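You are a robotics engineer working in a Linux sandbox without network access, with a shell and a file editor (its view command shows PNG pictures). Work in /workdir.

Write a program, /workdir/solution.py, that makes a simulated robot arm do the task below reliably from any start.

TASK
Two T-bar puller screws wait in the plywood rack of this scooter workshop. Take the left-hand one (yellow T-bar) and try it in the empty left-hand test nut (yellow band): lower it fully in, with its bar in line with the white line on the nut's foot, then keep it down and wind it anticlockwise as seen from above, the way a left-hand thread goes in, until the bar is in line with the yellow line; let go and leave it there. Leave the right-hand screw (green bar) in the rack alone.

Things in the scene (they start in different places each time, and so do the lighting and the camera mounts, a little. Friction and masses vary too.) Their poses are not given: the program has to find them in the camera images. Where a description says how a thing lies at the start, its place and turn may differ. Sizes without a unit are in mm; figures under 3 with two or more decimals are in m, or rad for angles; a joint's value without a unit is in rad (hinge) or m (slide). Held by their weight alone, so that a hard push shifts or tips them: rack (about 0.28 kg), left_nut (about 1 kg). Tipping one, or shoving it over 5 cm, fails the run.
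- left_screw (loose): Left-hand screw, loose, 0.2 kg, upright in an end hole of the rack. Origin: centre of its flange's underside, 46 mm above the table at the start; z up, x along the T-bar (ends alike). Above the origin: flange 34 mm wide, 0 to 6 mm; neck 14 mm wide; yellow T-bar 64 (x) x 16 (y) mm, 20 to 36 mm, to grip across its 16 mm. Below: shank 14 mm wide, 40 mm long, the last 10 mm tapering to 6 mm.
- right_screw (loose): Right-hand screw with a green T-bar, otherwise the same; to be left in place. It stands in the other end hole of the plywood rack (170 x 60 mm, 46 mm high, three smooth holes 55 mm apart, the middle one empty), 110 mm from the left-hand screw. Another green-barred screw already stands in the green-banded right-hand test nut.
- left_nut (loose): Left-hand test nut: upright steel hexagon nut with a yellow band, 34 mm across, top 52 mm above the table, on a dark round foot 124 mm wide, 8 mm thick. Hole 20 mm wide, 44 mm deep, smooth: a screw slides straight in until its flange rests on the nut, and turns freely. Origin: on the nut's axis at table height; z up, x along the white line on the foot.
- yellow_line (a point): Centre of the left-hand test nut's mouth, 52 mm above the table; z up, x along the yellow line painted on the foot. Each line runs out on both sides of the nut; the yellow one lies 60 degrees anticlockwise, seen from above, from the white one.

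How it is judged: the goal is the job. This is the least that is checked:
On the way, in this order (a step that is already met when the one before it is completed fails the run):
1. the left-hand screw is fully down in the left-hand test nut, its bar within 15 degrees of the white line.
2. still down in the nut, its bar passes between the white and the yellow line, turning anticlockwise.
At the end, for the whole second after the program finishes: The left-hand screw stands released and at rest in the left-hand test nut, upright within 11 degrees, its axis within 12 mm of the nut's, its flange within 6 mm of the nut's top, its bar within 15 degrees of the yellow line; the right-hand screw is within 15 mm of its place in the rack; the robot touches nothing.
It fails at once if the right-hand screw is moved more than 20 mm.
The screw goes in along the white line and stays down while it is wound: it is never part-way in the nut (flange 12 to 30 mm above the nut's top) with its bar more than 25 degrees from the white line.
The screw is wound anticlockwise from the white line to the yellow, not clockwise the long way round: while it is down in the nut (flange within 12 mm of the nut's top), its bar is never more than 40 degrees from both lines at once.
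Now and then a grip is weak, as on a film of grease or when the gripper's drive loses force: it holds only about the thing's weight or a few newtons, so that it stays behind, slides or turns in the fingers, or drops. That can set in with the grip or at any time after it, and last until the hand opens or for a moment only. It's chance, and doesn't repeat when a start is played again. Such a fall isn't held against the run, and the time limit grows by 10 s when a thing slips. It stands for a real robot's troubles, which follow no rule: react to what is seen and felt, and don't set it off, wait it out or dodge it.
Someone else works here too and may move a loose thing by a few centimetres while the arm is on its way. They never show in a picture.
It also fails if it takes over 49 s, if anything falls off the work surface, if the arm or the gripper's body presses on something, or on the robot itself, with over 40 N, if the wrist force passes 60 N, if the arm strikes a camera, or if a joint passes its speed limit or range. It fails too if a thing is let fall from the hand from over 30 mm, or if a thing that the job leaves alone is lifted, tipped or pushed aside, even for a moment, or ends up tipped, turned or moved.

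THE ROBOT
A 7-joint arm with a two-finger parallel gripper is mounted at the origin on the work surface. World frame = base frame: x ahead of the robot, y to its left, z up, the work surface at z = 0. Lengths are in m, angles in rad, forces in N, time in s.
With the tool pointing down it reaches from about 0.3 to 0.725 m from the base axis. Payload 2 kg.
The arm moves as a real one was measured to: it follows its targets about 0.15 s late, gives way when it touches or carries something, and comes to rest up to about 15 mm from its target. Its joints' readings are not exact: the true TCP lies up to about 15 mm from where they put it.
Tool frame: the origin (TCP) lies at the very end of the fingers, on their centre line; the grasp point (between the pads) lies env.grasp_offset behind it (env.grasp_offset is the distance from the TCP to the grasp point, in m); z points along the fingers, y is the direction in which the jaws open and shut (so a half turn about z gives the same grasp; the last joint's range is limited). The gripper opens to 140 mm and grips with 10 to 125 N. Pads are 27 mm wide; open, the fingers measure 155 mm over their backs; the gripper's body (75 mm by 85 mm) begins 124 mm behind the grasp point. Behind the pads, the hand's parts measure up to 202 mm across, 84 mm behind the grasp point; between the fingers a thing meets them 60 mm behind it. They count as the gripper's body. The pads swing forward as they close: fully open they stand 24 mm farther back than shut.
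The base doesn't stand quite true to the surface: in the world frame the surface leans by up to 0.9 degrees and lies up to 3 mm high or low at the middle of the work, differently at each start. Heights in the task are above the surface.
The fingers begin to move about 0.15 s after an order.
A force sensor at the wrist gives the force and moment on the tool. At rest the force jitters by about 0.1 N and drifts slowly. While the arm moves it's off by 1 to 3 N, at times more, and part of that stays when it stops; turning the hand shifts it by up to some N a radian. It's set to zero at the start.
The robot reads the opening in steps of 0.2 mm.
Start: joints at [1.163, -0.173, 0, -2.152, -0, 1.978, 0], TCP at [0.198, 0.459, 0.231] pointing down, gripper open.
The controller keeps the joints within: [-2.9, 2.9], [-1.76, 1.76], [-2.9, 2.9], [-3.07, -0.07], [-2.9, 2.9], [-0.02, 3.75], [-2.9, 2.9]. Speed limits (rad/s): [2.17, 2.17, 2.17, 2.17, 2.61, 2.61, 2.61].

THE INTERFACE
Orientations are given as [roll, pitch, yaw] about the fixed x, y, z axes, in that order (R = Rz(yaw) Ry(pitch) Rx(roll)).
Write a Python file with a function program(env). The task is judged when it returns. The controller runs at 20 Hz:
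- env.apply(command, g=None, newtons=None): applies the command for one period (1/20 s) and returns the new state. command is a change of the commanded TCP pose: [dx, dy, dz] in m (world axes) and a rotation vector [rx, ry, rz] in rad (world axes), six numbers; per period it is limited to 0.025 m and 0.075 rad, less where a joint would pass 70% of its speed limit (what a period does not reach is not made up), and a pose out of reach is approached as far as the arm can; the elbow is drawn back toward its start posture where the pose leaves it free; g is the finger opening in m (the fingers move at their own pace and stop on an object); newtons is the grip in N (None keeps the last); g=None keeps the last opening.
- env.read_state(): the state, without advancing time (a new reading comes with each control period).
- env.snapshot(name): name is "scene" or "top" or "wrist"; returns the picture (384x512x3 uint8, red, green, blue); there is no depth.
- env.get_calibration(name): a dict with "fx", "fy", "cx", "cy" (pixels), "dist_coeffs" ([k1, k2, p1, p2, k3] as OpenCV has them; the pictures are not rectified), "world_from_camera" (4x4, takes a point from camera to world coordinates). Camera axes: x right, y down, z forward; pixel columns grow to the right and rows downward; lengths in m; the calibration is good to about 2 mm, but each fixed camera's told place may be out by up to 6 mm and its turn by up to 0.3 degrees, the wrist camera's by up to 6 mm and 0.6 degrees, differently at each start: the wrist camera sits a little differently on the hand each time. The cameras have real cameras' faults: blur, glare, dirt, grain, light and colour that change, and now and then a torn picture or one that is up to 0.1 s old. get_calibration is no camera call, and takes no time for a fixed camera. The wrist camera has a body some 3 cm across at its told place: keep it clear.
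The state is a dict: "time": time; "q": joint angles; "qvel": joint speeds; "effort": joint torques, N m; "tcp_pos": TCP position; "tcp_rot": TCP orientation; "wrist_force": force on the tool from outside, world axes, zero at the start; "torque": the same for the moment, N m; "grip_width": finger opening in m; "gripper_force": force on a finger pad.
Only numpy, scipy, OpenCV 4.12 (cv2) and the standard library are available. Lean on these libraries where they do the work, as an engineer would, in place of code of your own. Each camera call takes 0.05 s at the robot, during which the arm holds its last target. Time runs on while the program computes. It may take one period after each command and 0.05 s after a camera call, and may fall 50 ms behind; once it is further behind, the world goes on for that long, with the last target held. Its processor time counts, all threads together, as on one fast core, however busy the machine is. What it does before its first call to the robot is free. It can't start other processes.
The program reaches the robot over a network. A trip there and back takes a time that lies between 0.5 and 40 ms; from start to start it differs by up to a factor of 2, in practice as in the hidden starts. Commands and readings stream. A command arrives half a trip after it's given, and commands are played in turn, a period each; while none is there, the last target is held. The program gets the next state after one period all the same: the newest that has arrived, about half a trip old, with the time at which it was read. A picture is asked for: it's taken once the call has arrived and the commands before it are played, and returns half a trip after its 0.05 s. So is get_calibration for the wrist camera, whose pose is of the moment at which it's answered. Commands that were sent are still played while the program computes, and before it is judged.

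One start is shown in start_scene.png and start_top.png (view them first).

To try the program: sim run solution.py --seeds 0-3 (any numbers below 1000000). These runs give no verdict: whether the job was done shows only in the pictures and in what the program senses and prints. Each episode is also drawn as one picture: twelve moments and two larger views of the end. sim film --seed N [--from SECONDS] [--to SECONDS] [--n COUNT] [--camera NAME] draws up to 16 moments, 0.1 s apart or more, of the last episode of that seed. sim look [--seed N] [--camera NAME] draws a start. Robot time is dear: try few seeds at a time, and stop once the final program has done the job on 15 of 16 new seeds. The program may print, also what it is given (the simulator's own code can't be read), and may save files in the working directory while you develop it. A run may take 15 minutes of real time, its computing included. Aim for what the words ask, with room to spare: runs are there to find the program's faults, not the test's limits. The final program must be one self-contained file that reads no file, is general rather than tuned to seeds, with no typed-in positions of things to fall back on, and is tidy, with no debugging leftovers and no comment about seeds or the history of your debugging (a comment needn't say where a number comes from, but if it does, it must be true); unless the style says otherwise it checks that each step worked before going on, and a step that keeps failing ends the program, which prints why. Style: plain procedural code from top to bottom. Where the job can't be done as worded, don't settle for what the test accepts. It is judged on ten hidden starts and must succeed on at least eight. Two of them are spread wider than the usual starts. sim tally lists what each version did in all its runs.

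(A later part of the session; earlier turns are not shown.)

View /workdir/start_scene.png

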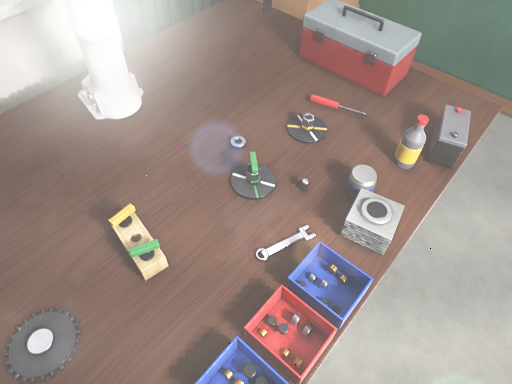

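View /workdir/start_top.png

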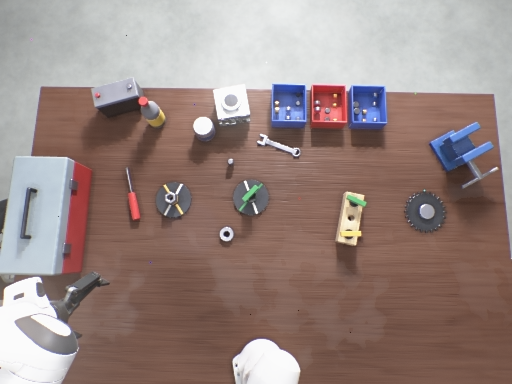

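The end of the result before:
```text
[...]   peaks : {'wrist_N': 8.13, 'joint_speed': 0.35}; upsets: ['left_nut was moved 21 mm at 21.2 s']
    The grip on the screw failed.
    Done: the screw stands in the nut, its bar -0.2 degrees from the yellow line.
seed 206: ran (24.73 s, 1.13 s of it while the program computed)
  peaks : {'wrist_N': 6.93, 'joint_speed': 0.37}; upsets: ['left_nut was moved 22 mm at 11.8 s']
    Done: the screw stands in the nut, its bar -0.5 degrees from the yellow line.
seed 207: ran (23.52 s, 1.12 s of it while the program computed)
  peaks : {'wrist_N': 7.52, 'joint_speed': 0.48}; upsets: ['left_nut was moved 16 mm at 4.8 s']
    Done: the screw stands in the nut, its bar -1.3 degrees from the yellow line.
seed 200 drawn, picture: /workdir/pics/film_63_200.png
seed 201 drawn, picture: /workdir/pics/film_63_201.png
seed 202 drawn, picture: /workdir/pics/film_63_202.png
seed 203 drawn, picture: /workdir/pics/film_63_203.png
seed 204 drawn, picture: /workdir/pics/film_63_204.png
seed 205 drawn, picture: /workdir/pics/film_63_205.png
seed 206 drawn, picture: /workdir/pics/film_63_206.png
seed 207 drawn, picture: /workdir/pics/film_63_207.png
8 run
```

```bash
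cd /workdir; sed -n '1,50p;345,560p' solution.py; awk 'length>120' solution.py; wc -l solution.py
```

```text
"""Take the yellow T-bar screw from the rack, seat it in the yellow test nut along the
white line, wind it anticlockwise to the yellow line and let go.

The two fixed cameras give rough places. The wrist camera, trued up on the fingertips,
gives exact poses relative to the hand. The wrist force tells when the screw is seated.
"""
import cv2
import numpy as np
from scipy.optimize import least_squares
from scipy.spatial.transform import Rotation

# Parts, in m. Heights on a screw are measured from its flange's underside.
BAR_HALF_LENGTH, BAR_HALF_WIDTH, BAR_BOTTOM, BAR_TOP = 0.032, 0.008, 0.020, 0.036
FLANGE_RADIUS, SHANK_LENGTH = 0.017, 0.040
RACK_HALF_LENGTH, RACK_HALF_WIDTH, RACK_TOP, HOLE_PITCH = 0.085, 0.030, 0.046, 0.055
FOOT_RADIUS, FOOT_TOP, LINE_HALF_WIDTH = 0.062, 0.008, 0.0045
NUT_RADIUS, NUT_TOP, HOLE_RADIUS = 0.017, 0.052, 0.010
WIND_ANGLE = np.radians(60)

# Hand, in m.
PAD_HALF_WIDTH, PAD_THICKNESS, OPEN_PAD_SETBACK = 0.0135, 0.007, 0.024
OPENING = 0.050  # around the bar
GRIP_HEIGHT = 0.014  # fingertips above the flange's underside
GRIP_NEWTONS = 80

# Motion. A goal is x, y, z and yaw of the TCP, with the tool pointing down.
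PERIOD, LAG_PERIODS = 0.05, 4
LOOK_HEIGHT = 0.15
CARRY_HEIGHT = 0.175  # the shank's tip clears the other screws
HOVER = SHANK_LENGTH + 0.022  # flange above the nut before the screw is lowered
WORK_AREA = (0.16, -0.62, 0.86, 0.62)  # the arm's reach ahead of its base, and room for the templates
SEAT_TOLERANCE = 0.016  # a hand stopped higher than this above its expected place has lost its hold
RISE_SWERVE = 0.004  # joint friction swings the hand this far outward as it starts to rise
LOOK_REACH = 0.735  # farthest from the base that the raised hand is sent
LEVEL_TRIM, NO_TRIM = (1, 1, 0), (0, 0, 0)  # axes along which position errors are trimmed out
TRIES = 3

# Rough colours for the templates, and the mixes of red, green and blue in which they are compared.
TABLE, DARK, STEEL, WHITE = (135, 100, 88), (80, 82, 86), (140, 135, 120), (225, 225, 225)
YELLOW, GREEN, PLYWOOD = (225, 195, 80), (80, 190, 105), (235, 210, 155)
OPPONENT = np.array([[0.2, 0.2, 0.2], [1, -1, 0], [0.5, 0.5, -1]], np.float32)
YELLOWNESS = np.array([[0.1, 1.3, -1.0]], np.float32)
CELL = 0.004  # grid of the plan views

# How the inside of an edge differs from its outside, as weights on the edge channels.
BRIGHTER, DARKER, YELLOWER = (1, 0, 0, 0), (-1, 0, 0, 0), (-0.3, 1, 0, 0.5)
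GREYER, DARKER_GREY = (0, 0, 1, 0), (-1, 0, 0.3, 0)


# ---------------------------------------------------------------- geometry
# ---------------------------------------------------------------- the arm

def orientation(goal):
    return Rotation.from_euler("xyz", [np.pi, 0, goal[3]])


def goal_at(position, yaw):
    return np.r_[position[:3], yaw]


def up(height):
    return np.array([0, 0, height, 0])


def connect(env):
    state = env.read_state()
    goal = goal_at(state["tcp_pos"], state["tcp_rot"][2])
    return {"env": env, "state": state, "goals": [goal] * (LAG_PERIODS + 1), "trim": np.zeros(6),
            "sent": (goal[:3], orientation(goal))}


def step(arm, goal=None, trim_axes=(1, 1, 1), opening=None):
    """One period toward `goal`. At low speed an integral trim takes out what friction and sag leave."""
    goal = arm["goals"][-1] if goal is None else goal
    arm["goals"] = arm["goals"][1:] + [goal.copy()]
    due, state = arm["goals"][0], arm["state"]
    turn = orientation(due) * Rotation.from_euler("xyz", state["tcp_rot"]).inv()
    arm["error"] = np.r_[due[:3] - state["tcp_pos"], turn.as_rotvec()]
    if np.linalg.norm((goal - due)[:3]) < 0.016:
        gain = 0.15 * np.r_[trim_axes, 0.7, 0.7, abs(goal[3] - due[3]) < 0.03]
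        limit = np.repeat([0.02, 0.06], 3)
        arm["trim"] = np.clip(arm["trim"] + gain * np.clip(arm["error"], -limit / 4, limit / 4), -limit, limit)
    else:
        arm["trim"] *= 0.8
    position = goal[:3] + arm["trim"][:3]
    rotation = Rotation.from_rotvec(arm["trim"][3:]) * orientation(goal)
    command = np.r_[position - arm["sent"][0], (rotation * arm["sent"][1].inv()).as_rotvec()]
    arm["sent"] = position, rotation
    arm["state"] = arm["env"].apply(command, opening, GRIP_NEWTONS)


def move(arm, goal, speed=0.22, turn_rate=0.85, **options):
    """A smooth straight move; the speeds are means."""
    start = arm["goals"][-1]
    way = goal - start
    length = np.linalg.norm(way[:3])
    turn = max(abs(way[3]), abs(way[3] - bearing(goal) + bearing(start)))
    seconds = max(length / speed, turn / turn_rate, 2.2 * np.sqrt(length), 0.15)
    count = int(np.ceil(seconds / PERIOD))
    for k in range(1, count + 1):
        step(arm, start + way * (1 - np.cos(np.pi * k / count)) / 2, **options)


def wait(arm, seconds, **options):
    for _ in range(round(seconds / PERIOD)):
        step(arm, **options)


def settle(arm, tolerance=0.002, seconds=0.9, **options):
    """Hold the goal until the arm is there and nearly still."""
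    wait(arm, LAG_PERIODS * PERIOD, **options)
    calm = 0
    for _ in range(round(seconds / PERIOD)):
        before = arm["state"]["tcp_pos"]
        step(arm, **options)
        still = np.linalg.norm(arm["state"]["tcp_pos"] - before) < 0.0004
        calm = calm + 1 if still and np.linalg.norm(arm["error"][:3] * [1, 1, 0.5]) < tolerance else 0
        if calm == 2:
            return


def bearing(position):
    return np.arctan2(position[1], position[0])


def hand_yaw(line, position, near, wind=0.0):
    """The yaw along `line` that is closest to `near` and leaves the last joint room, also to wind on."""
    options = line_error(line - bearing(position)) + np.pi * np.arange(-1, 2)
    options = bearing(position) + options[(abs(options) < 2.2) & (abs(options + wind) < 2.2)]
    return options[np.argmin(abs(options - near))]


def holding(arm):
    return BAR_HALF_WIDTH < arm["state"]["grip_width"] < 2.5 * BAR_HALF_WIDTH


def set_fingers(arm, opening):
    """Open or close, and wait until the fingers stop."""
    wait(arm, 0.3, opening=opening, trim_axes=NO_TRIM)
    for _ in range(20):
        before = arm["state"]["grip_width"]
        wait(arm, 0.1, trim_axes=NO_TRIM)
        if abs(arm["state"]["grip_width"] - before) < 0.0005:
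            return


# ---------------------------------------------------------------- looking

def picture(env, name, count):
    """The median of some pictures, which has less grain and no tear."""
    return np.median([env.snapshot(name) for _ in range(count)], axis=0).astype(np.float32)


def fixed_views(env):
    return [dict(env.get_calibration(name), image=picture(env, name, 3)) for name in ("top", "scene")]


def wrist_view(arm, count=3):
    image = picture(arm["env"], "wrist", count)
    arm["state"] = arm["env"].read_state()
    tool = tool_frame(arm["state"])
    return dict(arm["lens"], image=image, tool=tool, opening=arm["state"]["grip_width"],
                world_from_camera=tool @ arm["tool_from_camera"])


def true_up_wrist_camera(arm):
    """Shift the camera's told place so that it sees the open pads where they are."""
    arm["lens"] = arm["env"].get_calibration("wrist")
    arm["tool_from_camera"] = np.linalg.inv(tool_frame(arm["env"].read_state())) @ arm["lens"]["world_from_camera"]
    for _ in range(2):
        pose, share = fit_fingertips(wrist_view(arm))
        if share > 0.6 and np.linalg.norm(pose[:3]) < 0.013:
            arm["tool_from_camera"][:3, 3] -= pose[:3]
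            return
    print("The fingertips are not clear in the picture; using the wrist camera's told place.")


def survey(env):
    """Rough poses of the rack and the nut."""
    for _ in range(TRIES):
        views = fixed_views(env)
        green = search_green(views, WORK_AREA)
        rack, rack_score = search_rack(views, WORK_AREA, green)
        nut, nut_score = search_nut(views, WORK_AREA, 0.0, green)
        if min(rack_score, nut_score) > 0.25:
            return rack, nut
    return None, None


def yellow_hole(rack):
    return place(np.array([-HOLE_PITCH, 0, RACK_TOP]), rack)


def look_at(arm, position, yaw, height, **options):
    """Stand where the camera, rather than the fingers, is over `position`."""
    goal = goal_at([*position[:2], height] + 0.05 * heading(yaw), yaw)
    goal[:2] *= min(1, LOOK_REACH / np.linalg.norm(goal[:2]))
    move(arm, goal, **options)
    settle(arm, 0.01)


def see_screw(view, hole, reach=0.008):
    """Pose of the yellow screw if it stands within `reach` of the mouth of `hole`, else None."""
    rough, score = search_bar([view], area_around(hole, 0.044 + reach), hole[2])
    screw, share = fit_bar(view, rough)
    return screw if share > 0.45 and score > 0.25 and np.linalg.norm(screw[:2] - hole[:2]) < reach else None


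def see_screw_in_rack(arm, rack):
    """Exact poses of the rack and of the yellow screw; the screw is None unless it stands in its hole."""
    yaw = hand_yaw(rack[3] + np.pi / 2, rack, arm["goals"][-1][3])
    for other_angle in (0, 0.3, -0.3):
        look_at(arm, yellow_hole(rack), yaw + other_angle, LOOK_HEIGHT, opening=OPENING)
        view = wrist_view(arm)
        area = area_around(rack, 0.17)
        rough, _ = search_rack([view], area, search_green([view], area))
        fitted, share = fit_rack(view, rough)
        if share > 0.5 and np.cos(fitted[3] - rack[3]) > 0:
            rack = fitted
            screw = see_screw(view, yellow_hole(rack))
            if screw is not None:
                return rack, screw
    return rack, None


def best_nut_fit(view, guesses, height_spread):
    return max((fit_nut(view, guess, height_spread) for guess in guesses), key=lambda fit: fit[1][:2].sum())


def see_nut(view, nut):
    """Exact pose of the nut, or None. The search can mistake one line for the other, so that is tried too."""
    rough, score = search_nut([view], area_around(nut, 0.16), nut[2])
    guesses = [rough + [0, 0, 0, turn] for turn in (0, WIND_ANGLE, -WIND_ANGLE)]
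    fitted, (rim, lines, _, _) = fit_nut(view, best_nut_fit(view, guesses, 0.01)[0], 0.01)
    return fitted if score > 0.25 and rim > 0.5 and lines > 0.7 else None


def see_covered_nut(view, nut, height_spread=0.0):
    """The same for a nut that was seen before and now has a line hidden, so that its turn is taken as known."""
    rough, score = search_nut([view], area_around(nut, 0.13), nut[2])
    fitted, (rim, _, _, _) = best_nut_fit(view, [nut, np.r_[rough[:3], nut[3]]], height_spread)
    return fitted if score > 0.25 and rim > 0.6 else None


def see_held_screw(view, held):
    """The screw's origin in the tool frame: `held`, as it was gripped, unless it is seen to have slipped."""
    seen, share = fit_held_screw(view, held)
    if seen[2] < held[2]:
        # Bloom makes the bar look nearer than it is, so only its direction from the camera counts.
        ray = seen - [0, 0, BAR_TOP] - to_local(view["tool"], view["world_from_camera"][:3, 3])
        seen = seen + ray * (held[2] - seen[2]) / ray[2]
    slipped = share > 0.7 and (abs(seen[0] - held[0]) > 0.003 or seen[2] - held[2] > 0.007)
    return seen * [1, 0, 1] if slipped else held


def see_screw_in_nut(arm, nut):
    """Exact poses of the nut and of the yellow screw; the screw is None unless it stands in the nut."""
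    look_at(arm, nut, arm["goals"][-1][3], LOOK_HEIGHT)
    for _ in range(2):
        view = wrist_view(arm)
        fitted = see_covered_nut(view, nut, 0.01)
        nut = nut if fitted is None else fitted
        screw = see_screw(view, nut[:3] + [0, 0, NUT_TOP])
        if screw is not None:
            return nut, screw
    return nut, None
        return np.sum((project(view, pieces_at(change).mean(axis=1)) - found) * inward, axis=1) - change[-1] * bright_side
761 solution.py
```

```bash
cd /workdir; sim run solution.py --seeds 208-215 | grep -v 'printed\|drawn' | sed 's/(forces.*limit)//'; python3 - <<'E'
import cv2,glob,numpy as np
T=[]
for s in range(200,216):
    i=cv2.imread(glob.glob(f'/workdir/pics/film_*_{s}.png')[0]);t=cv2.resize(i[675:],(600,225),interpolation=cv2.INTER_AREA);cv2.putText(t,str(s),(5,30),0,.6,(0,255,255),2);T.append(t)
T+=[T[0]*0]*2
cv2.imwrite('/workdir/pics/ends.jpg',np.vstack([np.hstack(T[k:k+3]) for k in range(0,18,3)]))
E
sim tally
```

View /workdir/pics/ends.jpg

View /workdir/pics/part_0_101.png

```text
seed 208: ran (24.24 s, 1.1 s of it while the program computed)
  peaks : {'wrist_N': 6.85, 'joint_speed': 0.5}
    Done: the screw stands in the nut, its bar -0.6 degrees from the yellow line.
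seed 209: ran (23.5 s, 1.09 s of it while the program computed)
  peaks : {'wrist_N': 6.38, 'joint_speed': 0.39}
    Done: the screw stands in the nut, its bar -0.8 degrees from the yellow line.
seed 210: ran (25.54 s, 1.1 s of it while the program computed)
  peaks : {'wrist_N': 6.34, 'joint_speed': 0.36}; upsets: ['left_nut was moved 23 mm at 12.1 s']
    Done: the screw stands in the nut, its bar -0.2 degrees from the yellow line.
seed 211: ran (26.54 s, 1.12 s of it while the program computed)
  peaks : {'wrist_N': 6.29, 'joint_speed': 0.35}; upsets: ['left_nut was moved 22 mm at 13.6 s']
    Done: the screw stands in the nut, its bar -0.4 degrees from the yellow line.
seed 212: ran (24.97 s, 1.12 s of it while the program computed)
  peaks : {'wrist_N': 5.79, 'joint_speed': 0.52}
    Done: the screw stands in the nut, its bar +0.5 degrees from the yellow line.
seed 213: ran (24.13 s, 1.12 s of it while the program computed)
  peaks : {'wrist_N': 6.98, 'joint_speed': 0.35}
    Done: the screw stands in the nut, its bar -0.4 degrees from the yellow line.
seed 214: ran (23.5 s, 1.14 s of it while the program computed)
  peaks : {'wrist_N': 5.68, 'joint_speed': 0.46}; upsets: ['left_nut was moved 24 mm at 6.7 s']
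    Done: the screw stands in the nut, its bar -1.9 degrees from the yellow line.
seed 215: ran (26.87 s, 1.2 s of it while the program computed)
  peaks : {'wrist_N': 7.16, 'joint_speed': 0.48}; upsets: ['left_nut was moved 25 mm at 2.8 s']
    Done: the screw stands in the nut, its bar +0.1 degrees from the yellow line.
8 run
version 1, grab.py: 12 runs, on seeds 0-11; peak wrist force 0 N, highest fall 0 mm, largest shift of a thing to be left alone 0 mm
version 2, e1.py: 4 runs, on seeds 0-3; peak wrist force 2 N, highest fall 0 mm, largest shift of a thing to be left alone 0 mm
version 3, e1.py: 4 runs, on seeds 0-3; peak wrist force 3 N, highest fall 0 mm, largest shift of a thing to be left alone 0 mm
version 4, dbg.py: 2 runs, on seeds 0-1; peak wrist force 25 N, highest fall 39 mm, largest shift of a thing to be left alone 5 mm
version 5, dbg.py: 4 runs, on seeds 0-3; peak wrist force 13 N, highest fall 39 mm, largest shift of a thing to be left alone 2 mm
version 6, dbg.py: 12 runs, on seeds 4-15; peak wrist force 13 N, highest fall 0 mm, largest shift of a thing to be left alone 2 mm
version 7, inj.py: 4 runs, on seeds 0-1,9,12; peak wrist force 15 N, highest fall 15 mm, largest shift of a thing to be left alone 2 mm
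version 8, inj.py: 2 runs, on seeds 0,9; peak wrist force 4 N, highest fall 0 mm, largest shift of a thing to be left alone 1 mm
version 9, inj.py: 2 runs, on seeds 0,9; peak wrist force 8 N, highest fall 18 mm, largest shift of a thing to be left alone 1 mm
version 10, solution.py: 8 runs, on seeds 100-107; peak wrist force 8 N, highest fall 0 mm, largest shift of a thing to be left alone 1 mm
version 11, dbg.py: 1 runs, on seeds 105; peak wrist force 6 N, highest fall 0 mm, largest shift of a thing to be left alone 1 mm
version 12, solution.py as it stands: 16 runs, on seeds 200-215; peak wrist force 8 N, highest fall 0 mm, largest shift of a thing to be left alone 4 mm
```

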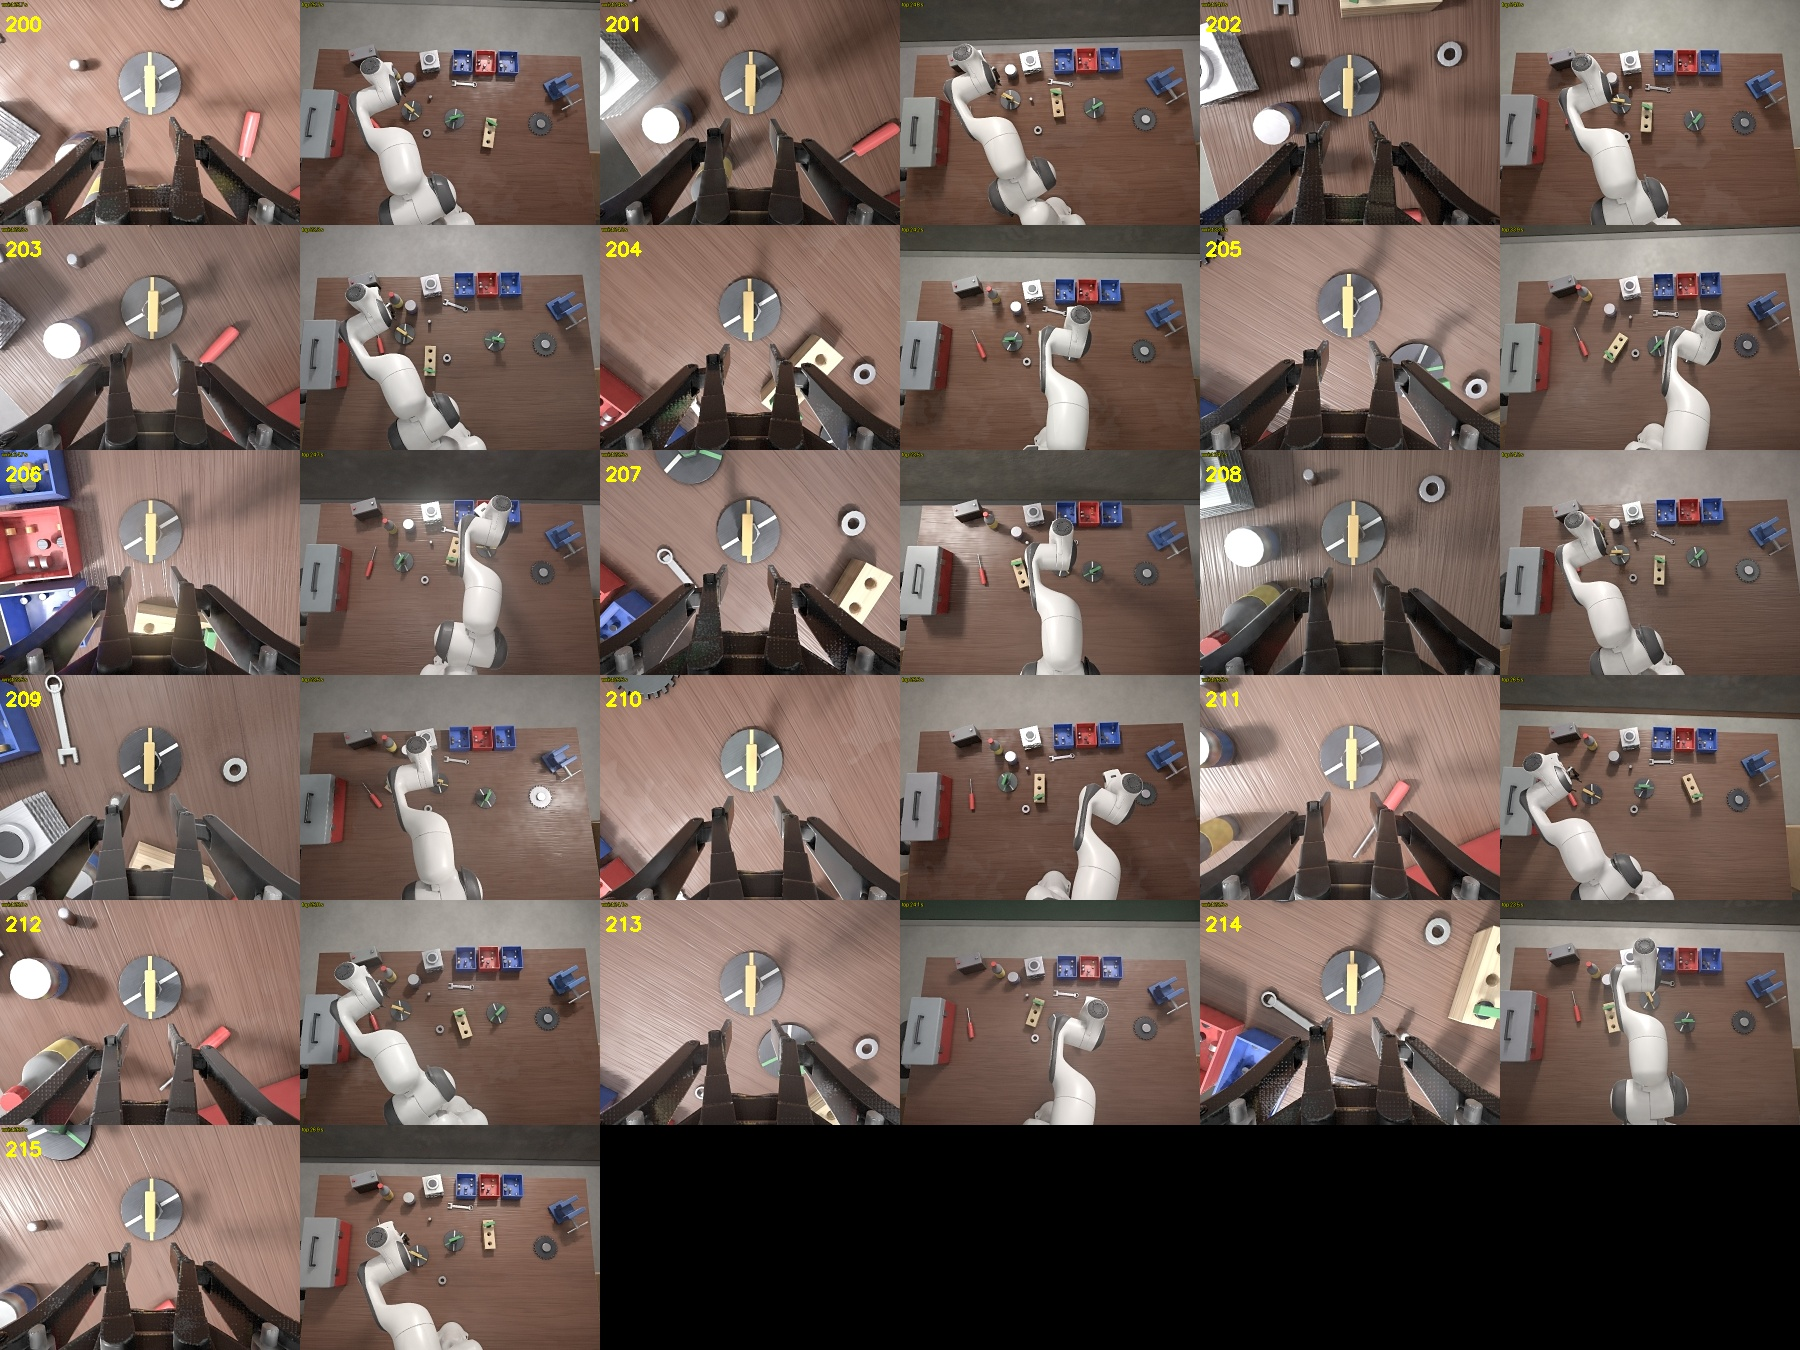

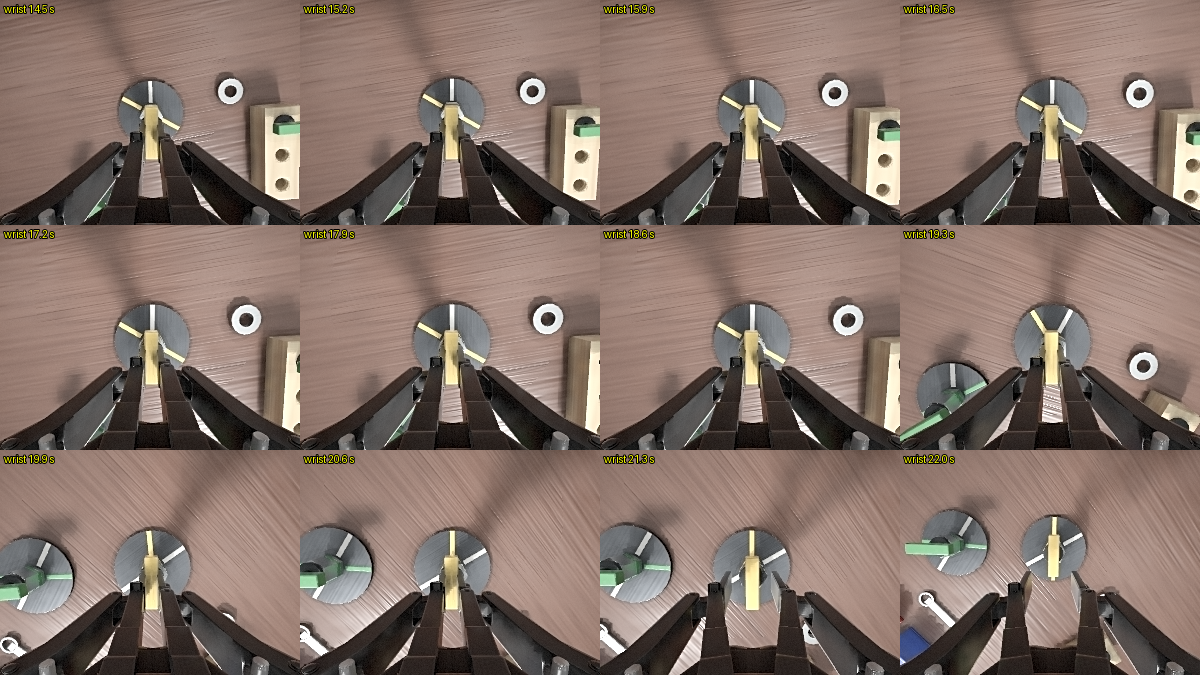

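```bash
cd /workdir; sim tally solution.py; python3 - <<'E'
import cv2,glob,numpy as np
T=[]
for s in range(200,216):
    i=cv2.imread(glob.glob(f'/workdir/pics/film_*_{s}.png')[0]);a=i[:225,:300];b=i[450:675,900:]
    t=(a*.3+cv2.absdiff(a,b)*3.).clip(0,255).astype(np.uint8)[30:200,60:290];t=cv2.resize(t,None,fx=1.8,fy=1.8);cv2.putText(t,str(s),(5,295),0,.6,(0,255,255),2);T.append(t)
cv2.imwrite('/workdir/pics/diff.jpg',np.vstack([np.hstack(T[k:k+4]) for k in range(0,16,4)]))
E
```

View /workdir/pics/diff.jpg

```text
version 1, grab.py: 12 runs, on seeds 0-11; peak wrist force 0 N, highest fall 0 mm, largest shift of a thing to be left alone 0 mm
version 2, e1.py: 4 runs, on seeds 0-3; peak wrist force 2 N, highest fall 0 mm, largest shift of a thing to be left alone 0 mm
version 3, e1.py: 4 runs, on seeds 0-3; peak wrist force 3 N, highest fall 0 mm, largest shift of a thing to be left alone 0 mm
version 4, dbg.py: 2 runs, on seeds 0-1; peak wrist force 25 N, highest fall 39 mm, largest shift of a thing to be left alone 5 mm
version 5, dbg.py: 4 runs, on seeds 0-3; peak wrist force 13 N, highest fall 39 mm, largest shift of a thing to be left alone 2 mm
version 6, dbg.py: 12 runs, on seeds 4-15; peak wrist force 13 N, highest fall 0 mm, largest shift of a thing to be left alone 2 mm
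version 7, inj.py: 4 runs, on seeds 0-1,9,12; peak wrist force 15 N, highest fall 15 mm, largest shift of a thing to be left alone 2 mm
version 8, inj.py: 2 runs, on seeds 0,9; peak wrist force 4 N, highest fall 0 mm, largest shift of a thing to be left alone 1 mm
version 9, inj.py: 2 runs, on seeds 0,9; peak wrist force 8 N, highest fall 18 mm, largest shift of a thing to be left alone 1 mm
version 10, solution.py: 8 runs, on seeds 100-107; peak wrist force 8 N, highest fall 0 mm, largest shift of a thing to be left alone 1 mm
version 11, dbg.py: 1 runs, on seeds 105; peak wrist force 6 N, highest fall 0 mm, largest shift of a thing to be left alone 1 mm
version 12, solution.py as it stands: 16 runs, on seeds 200-215; peak wrist force 8 N, highest fall 0 mm, largest shift of a thing to be left alone 4 mm
```

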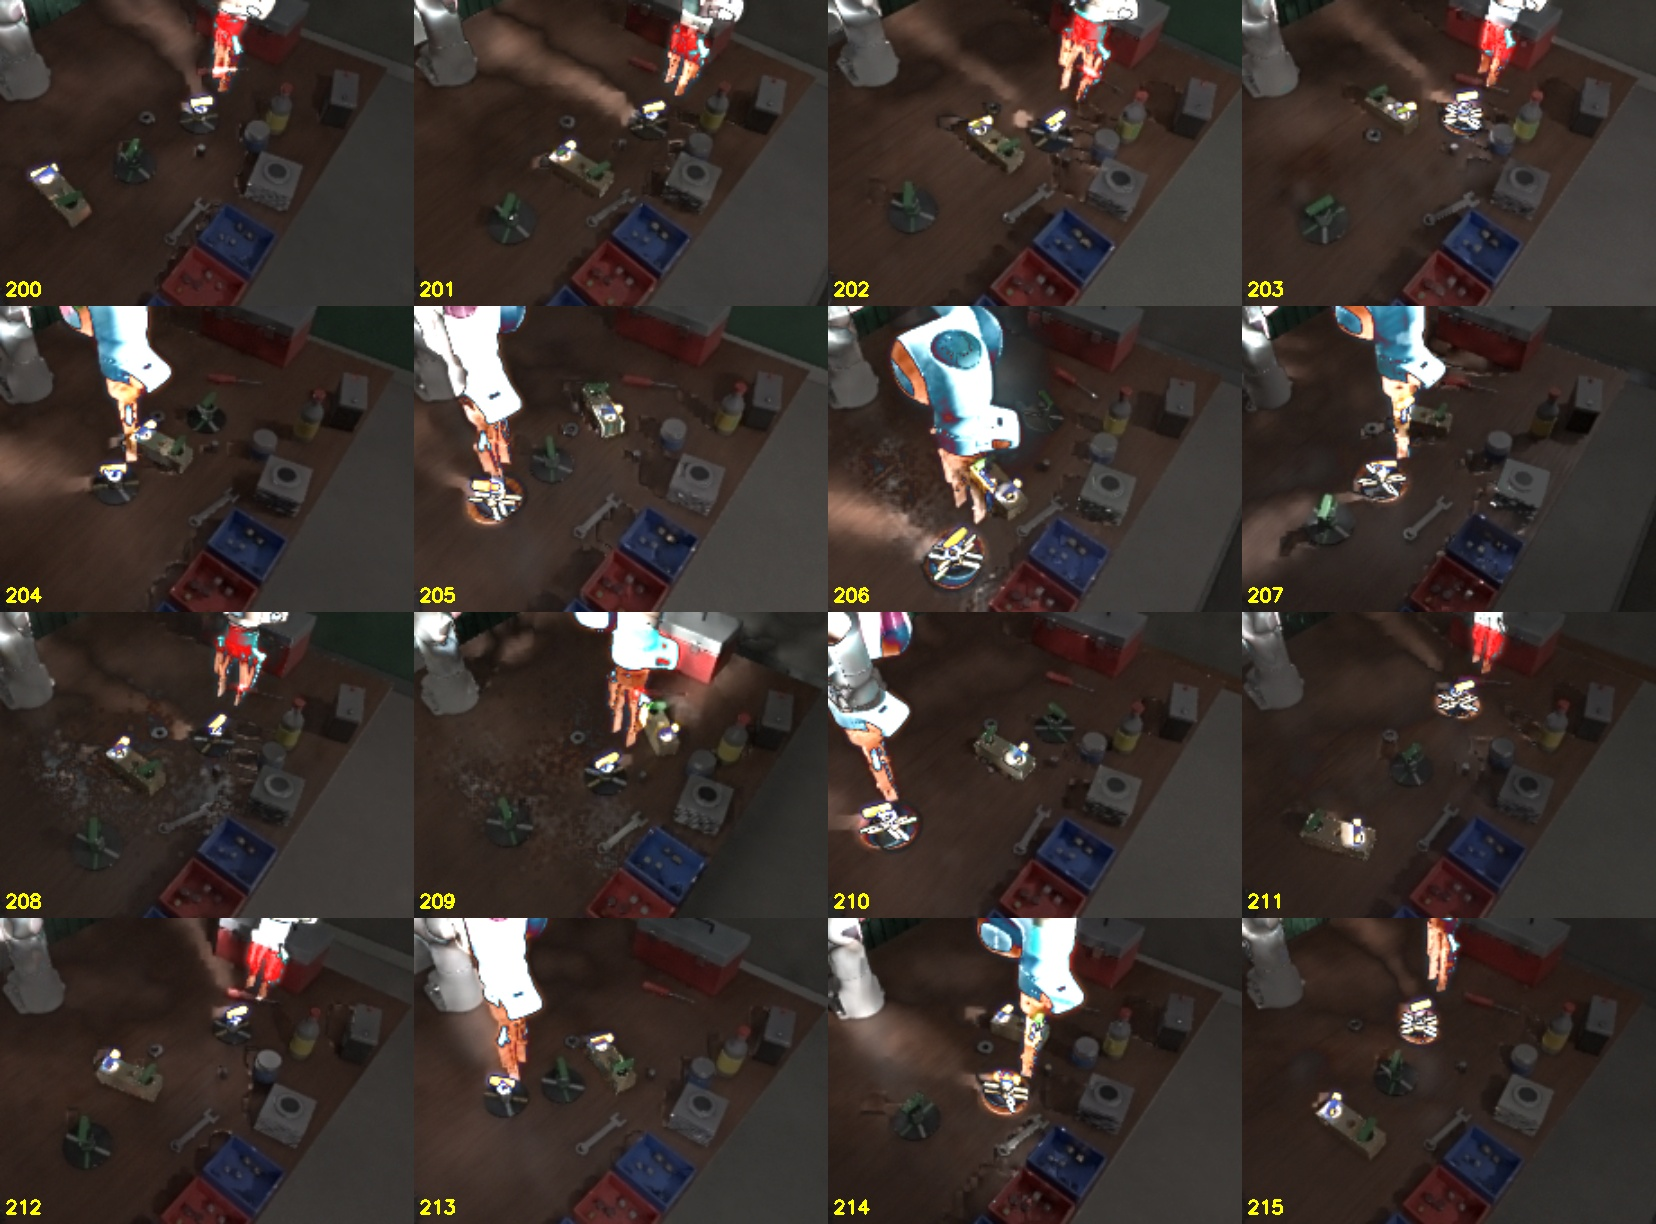

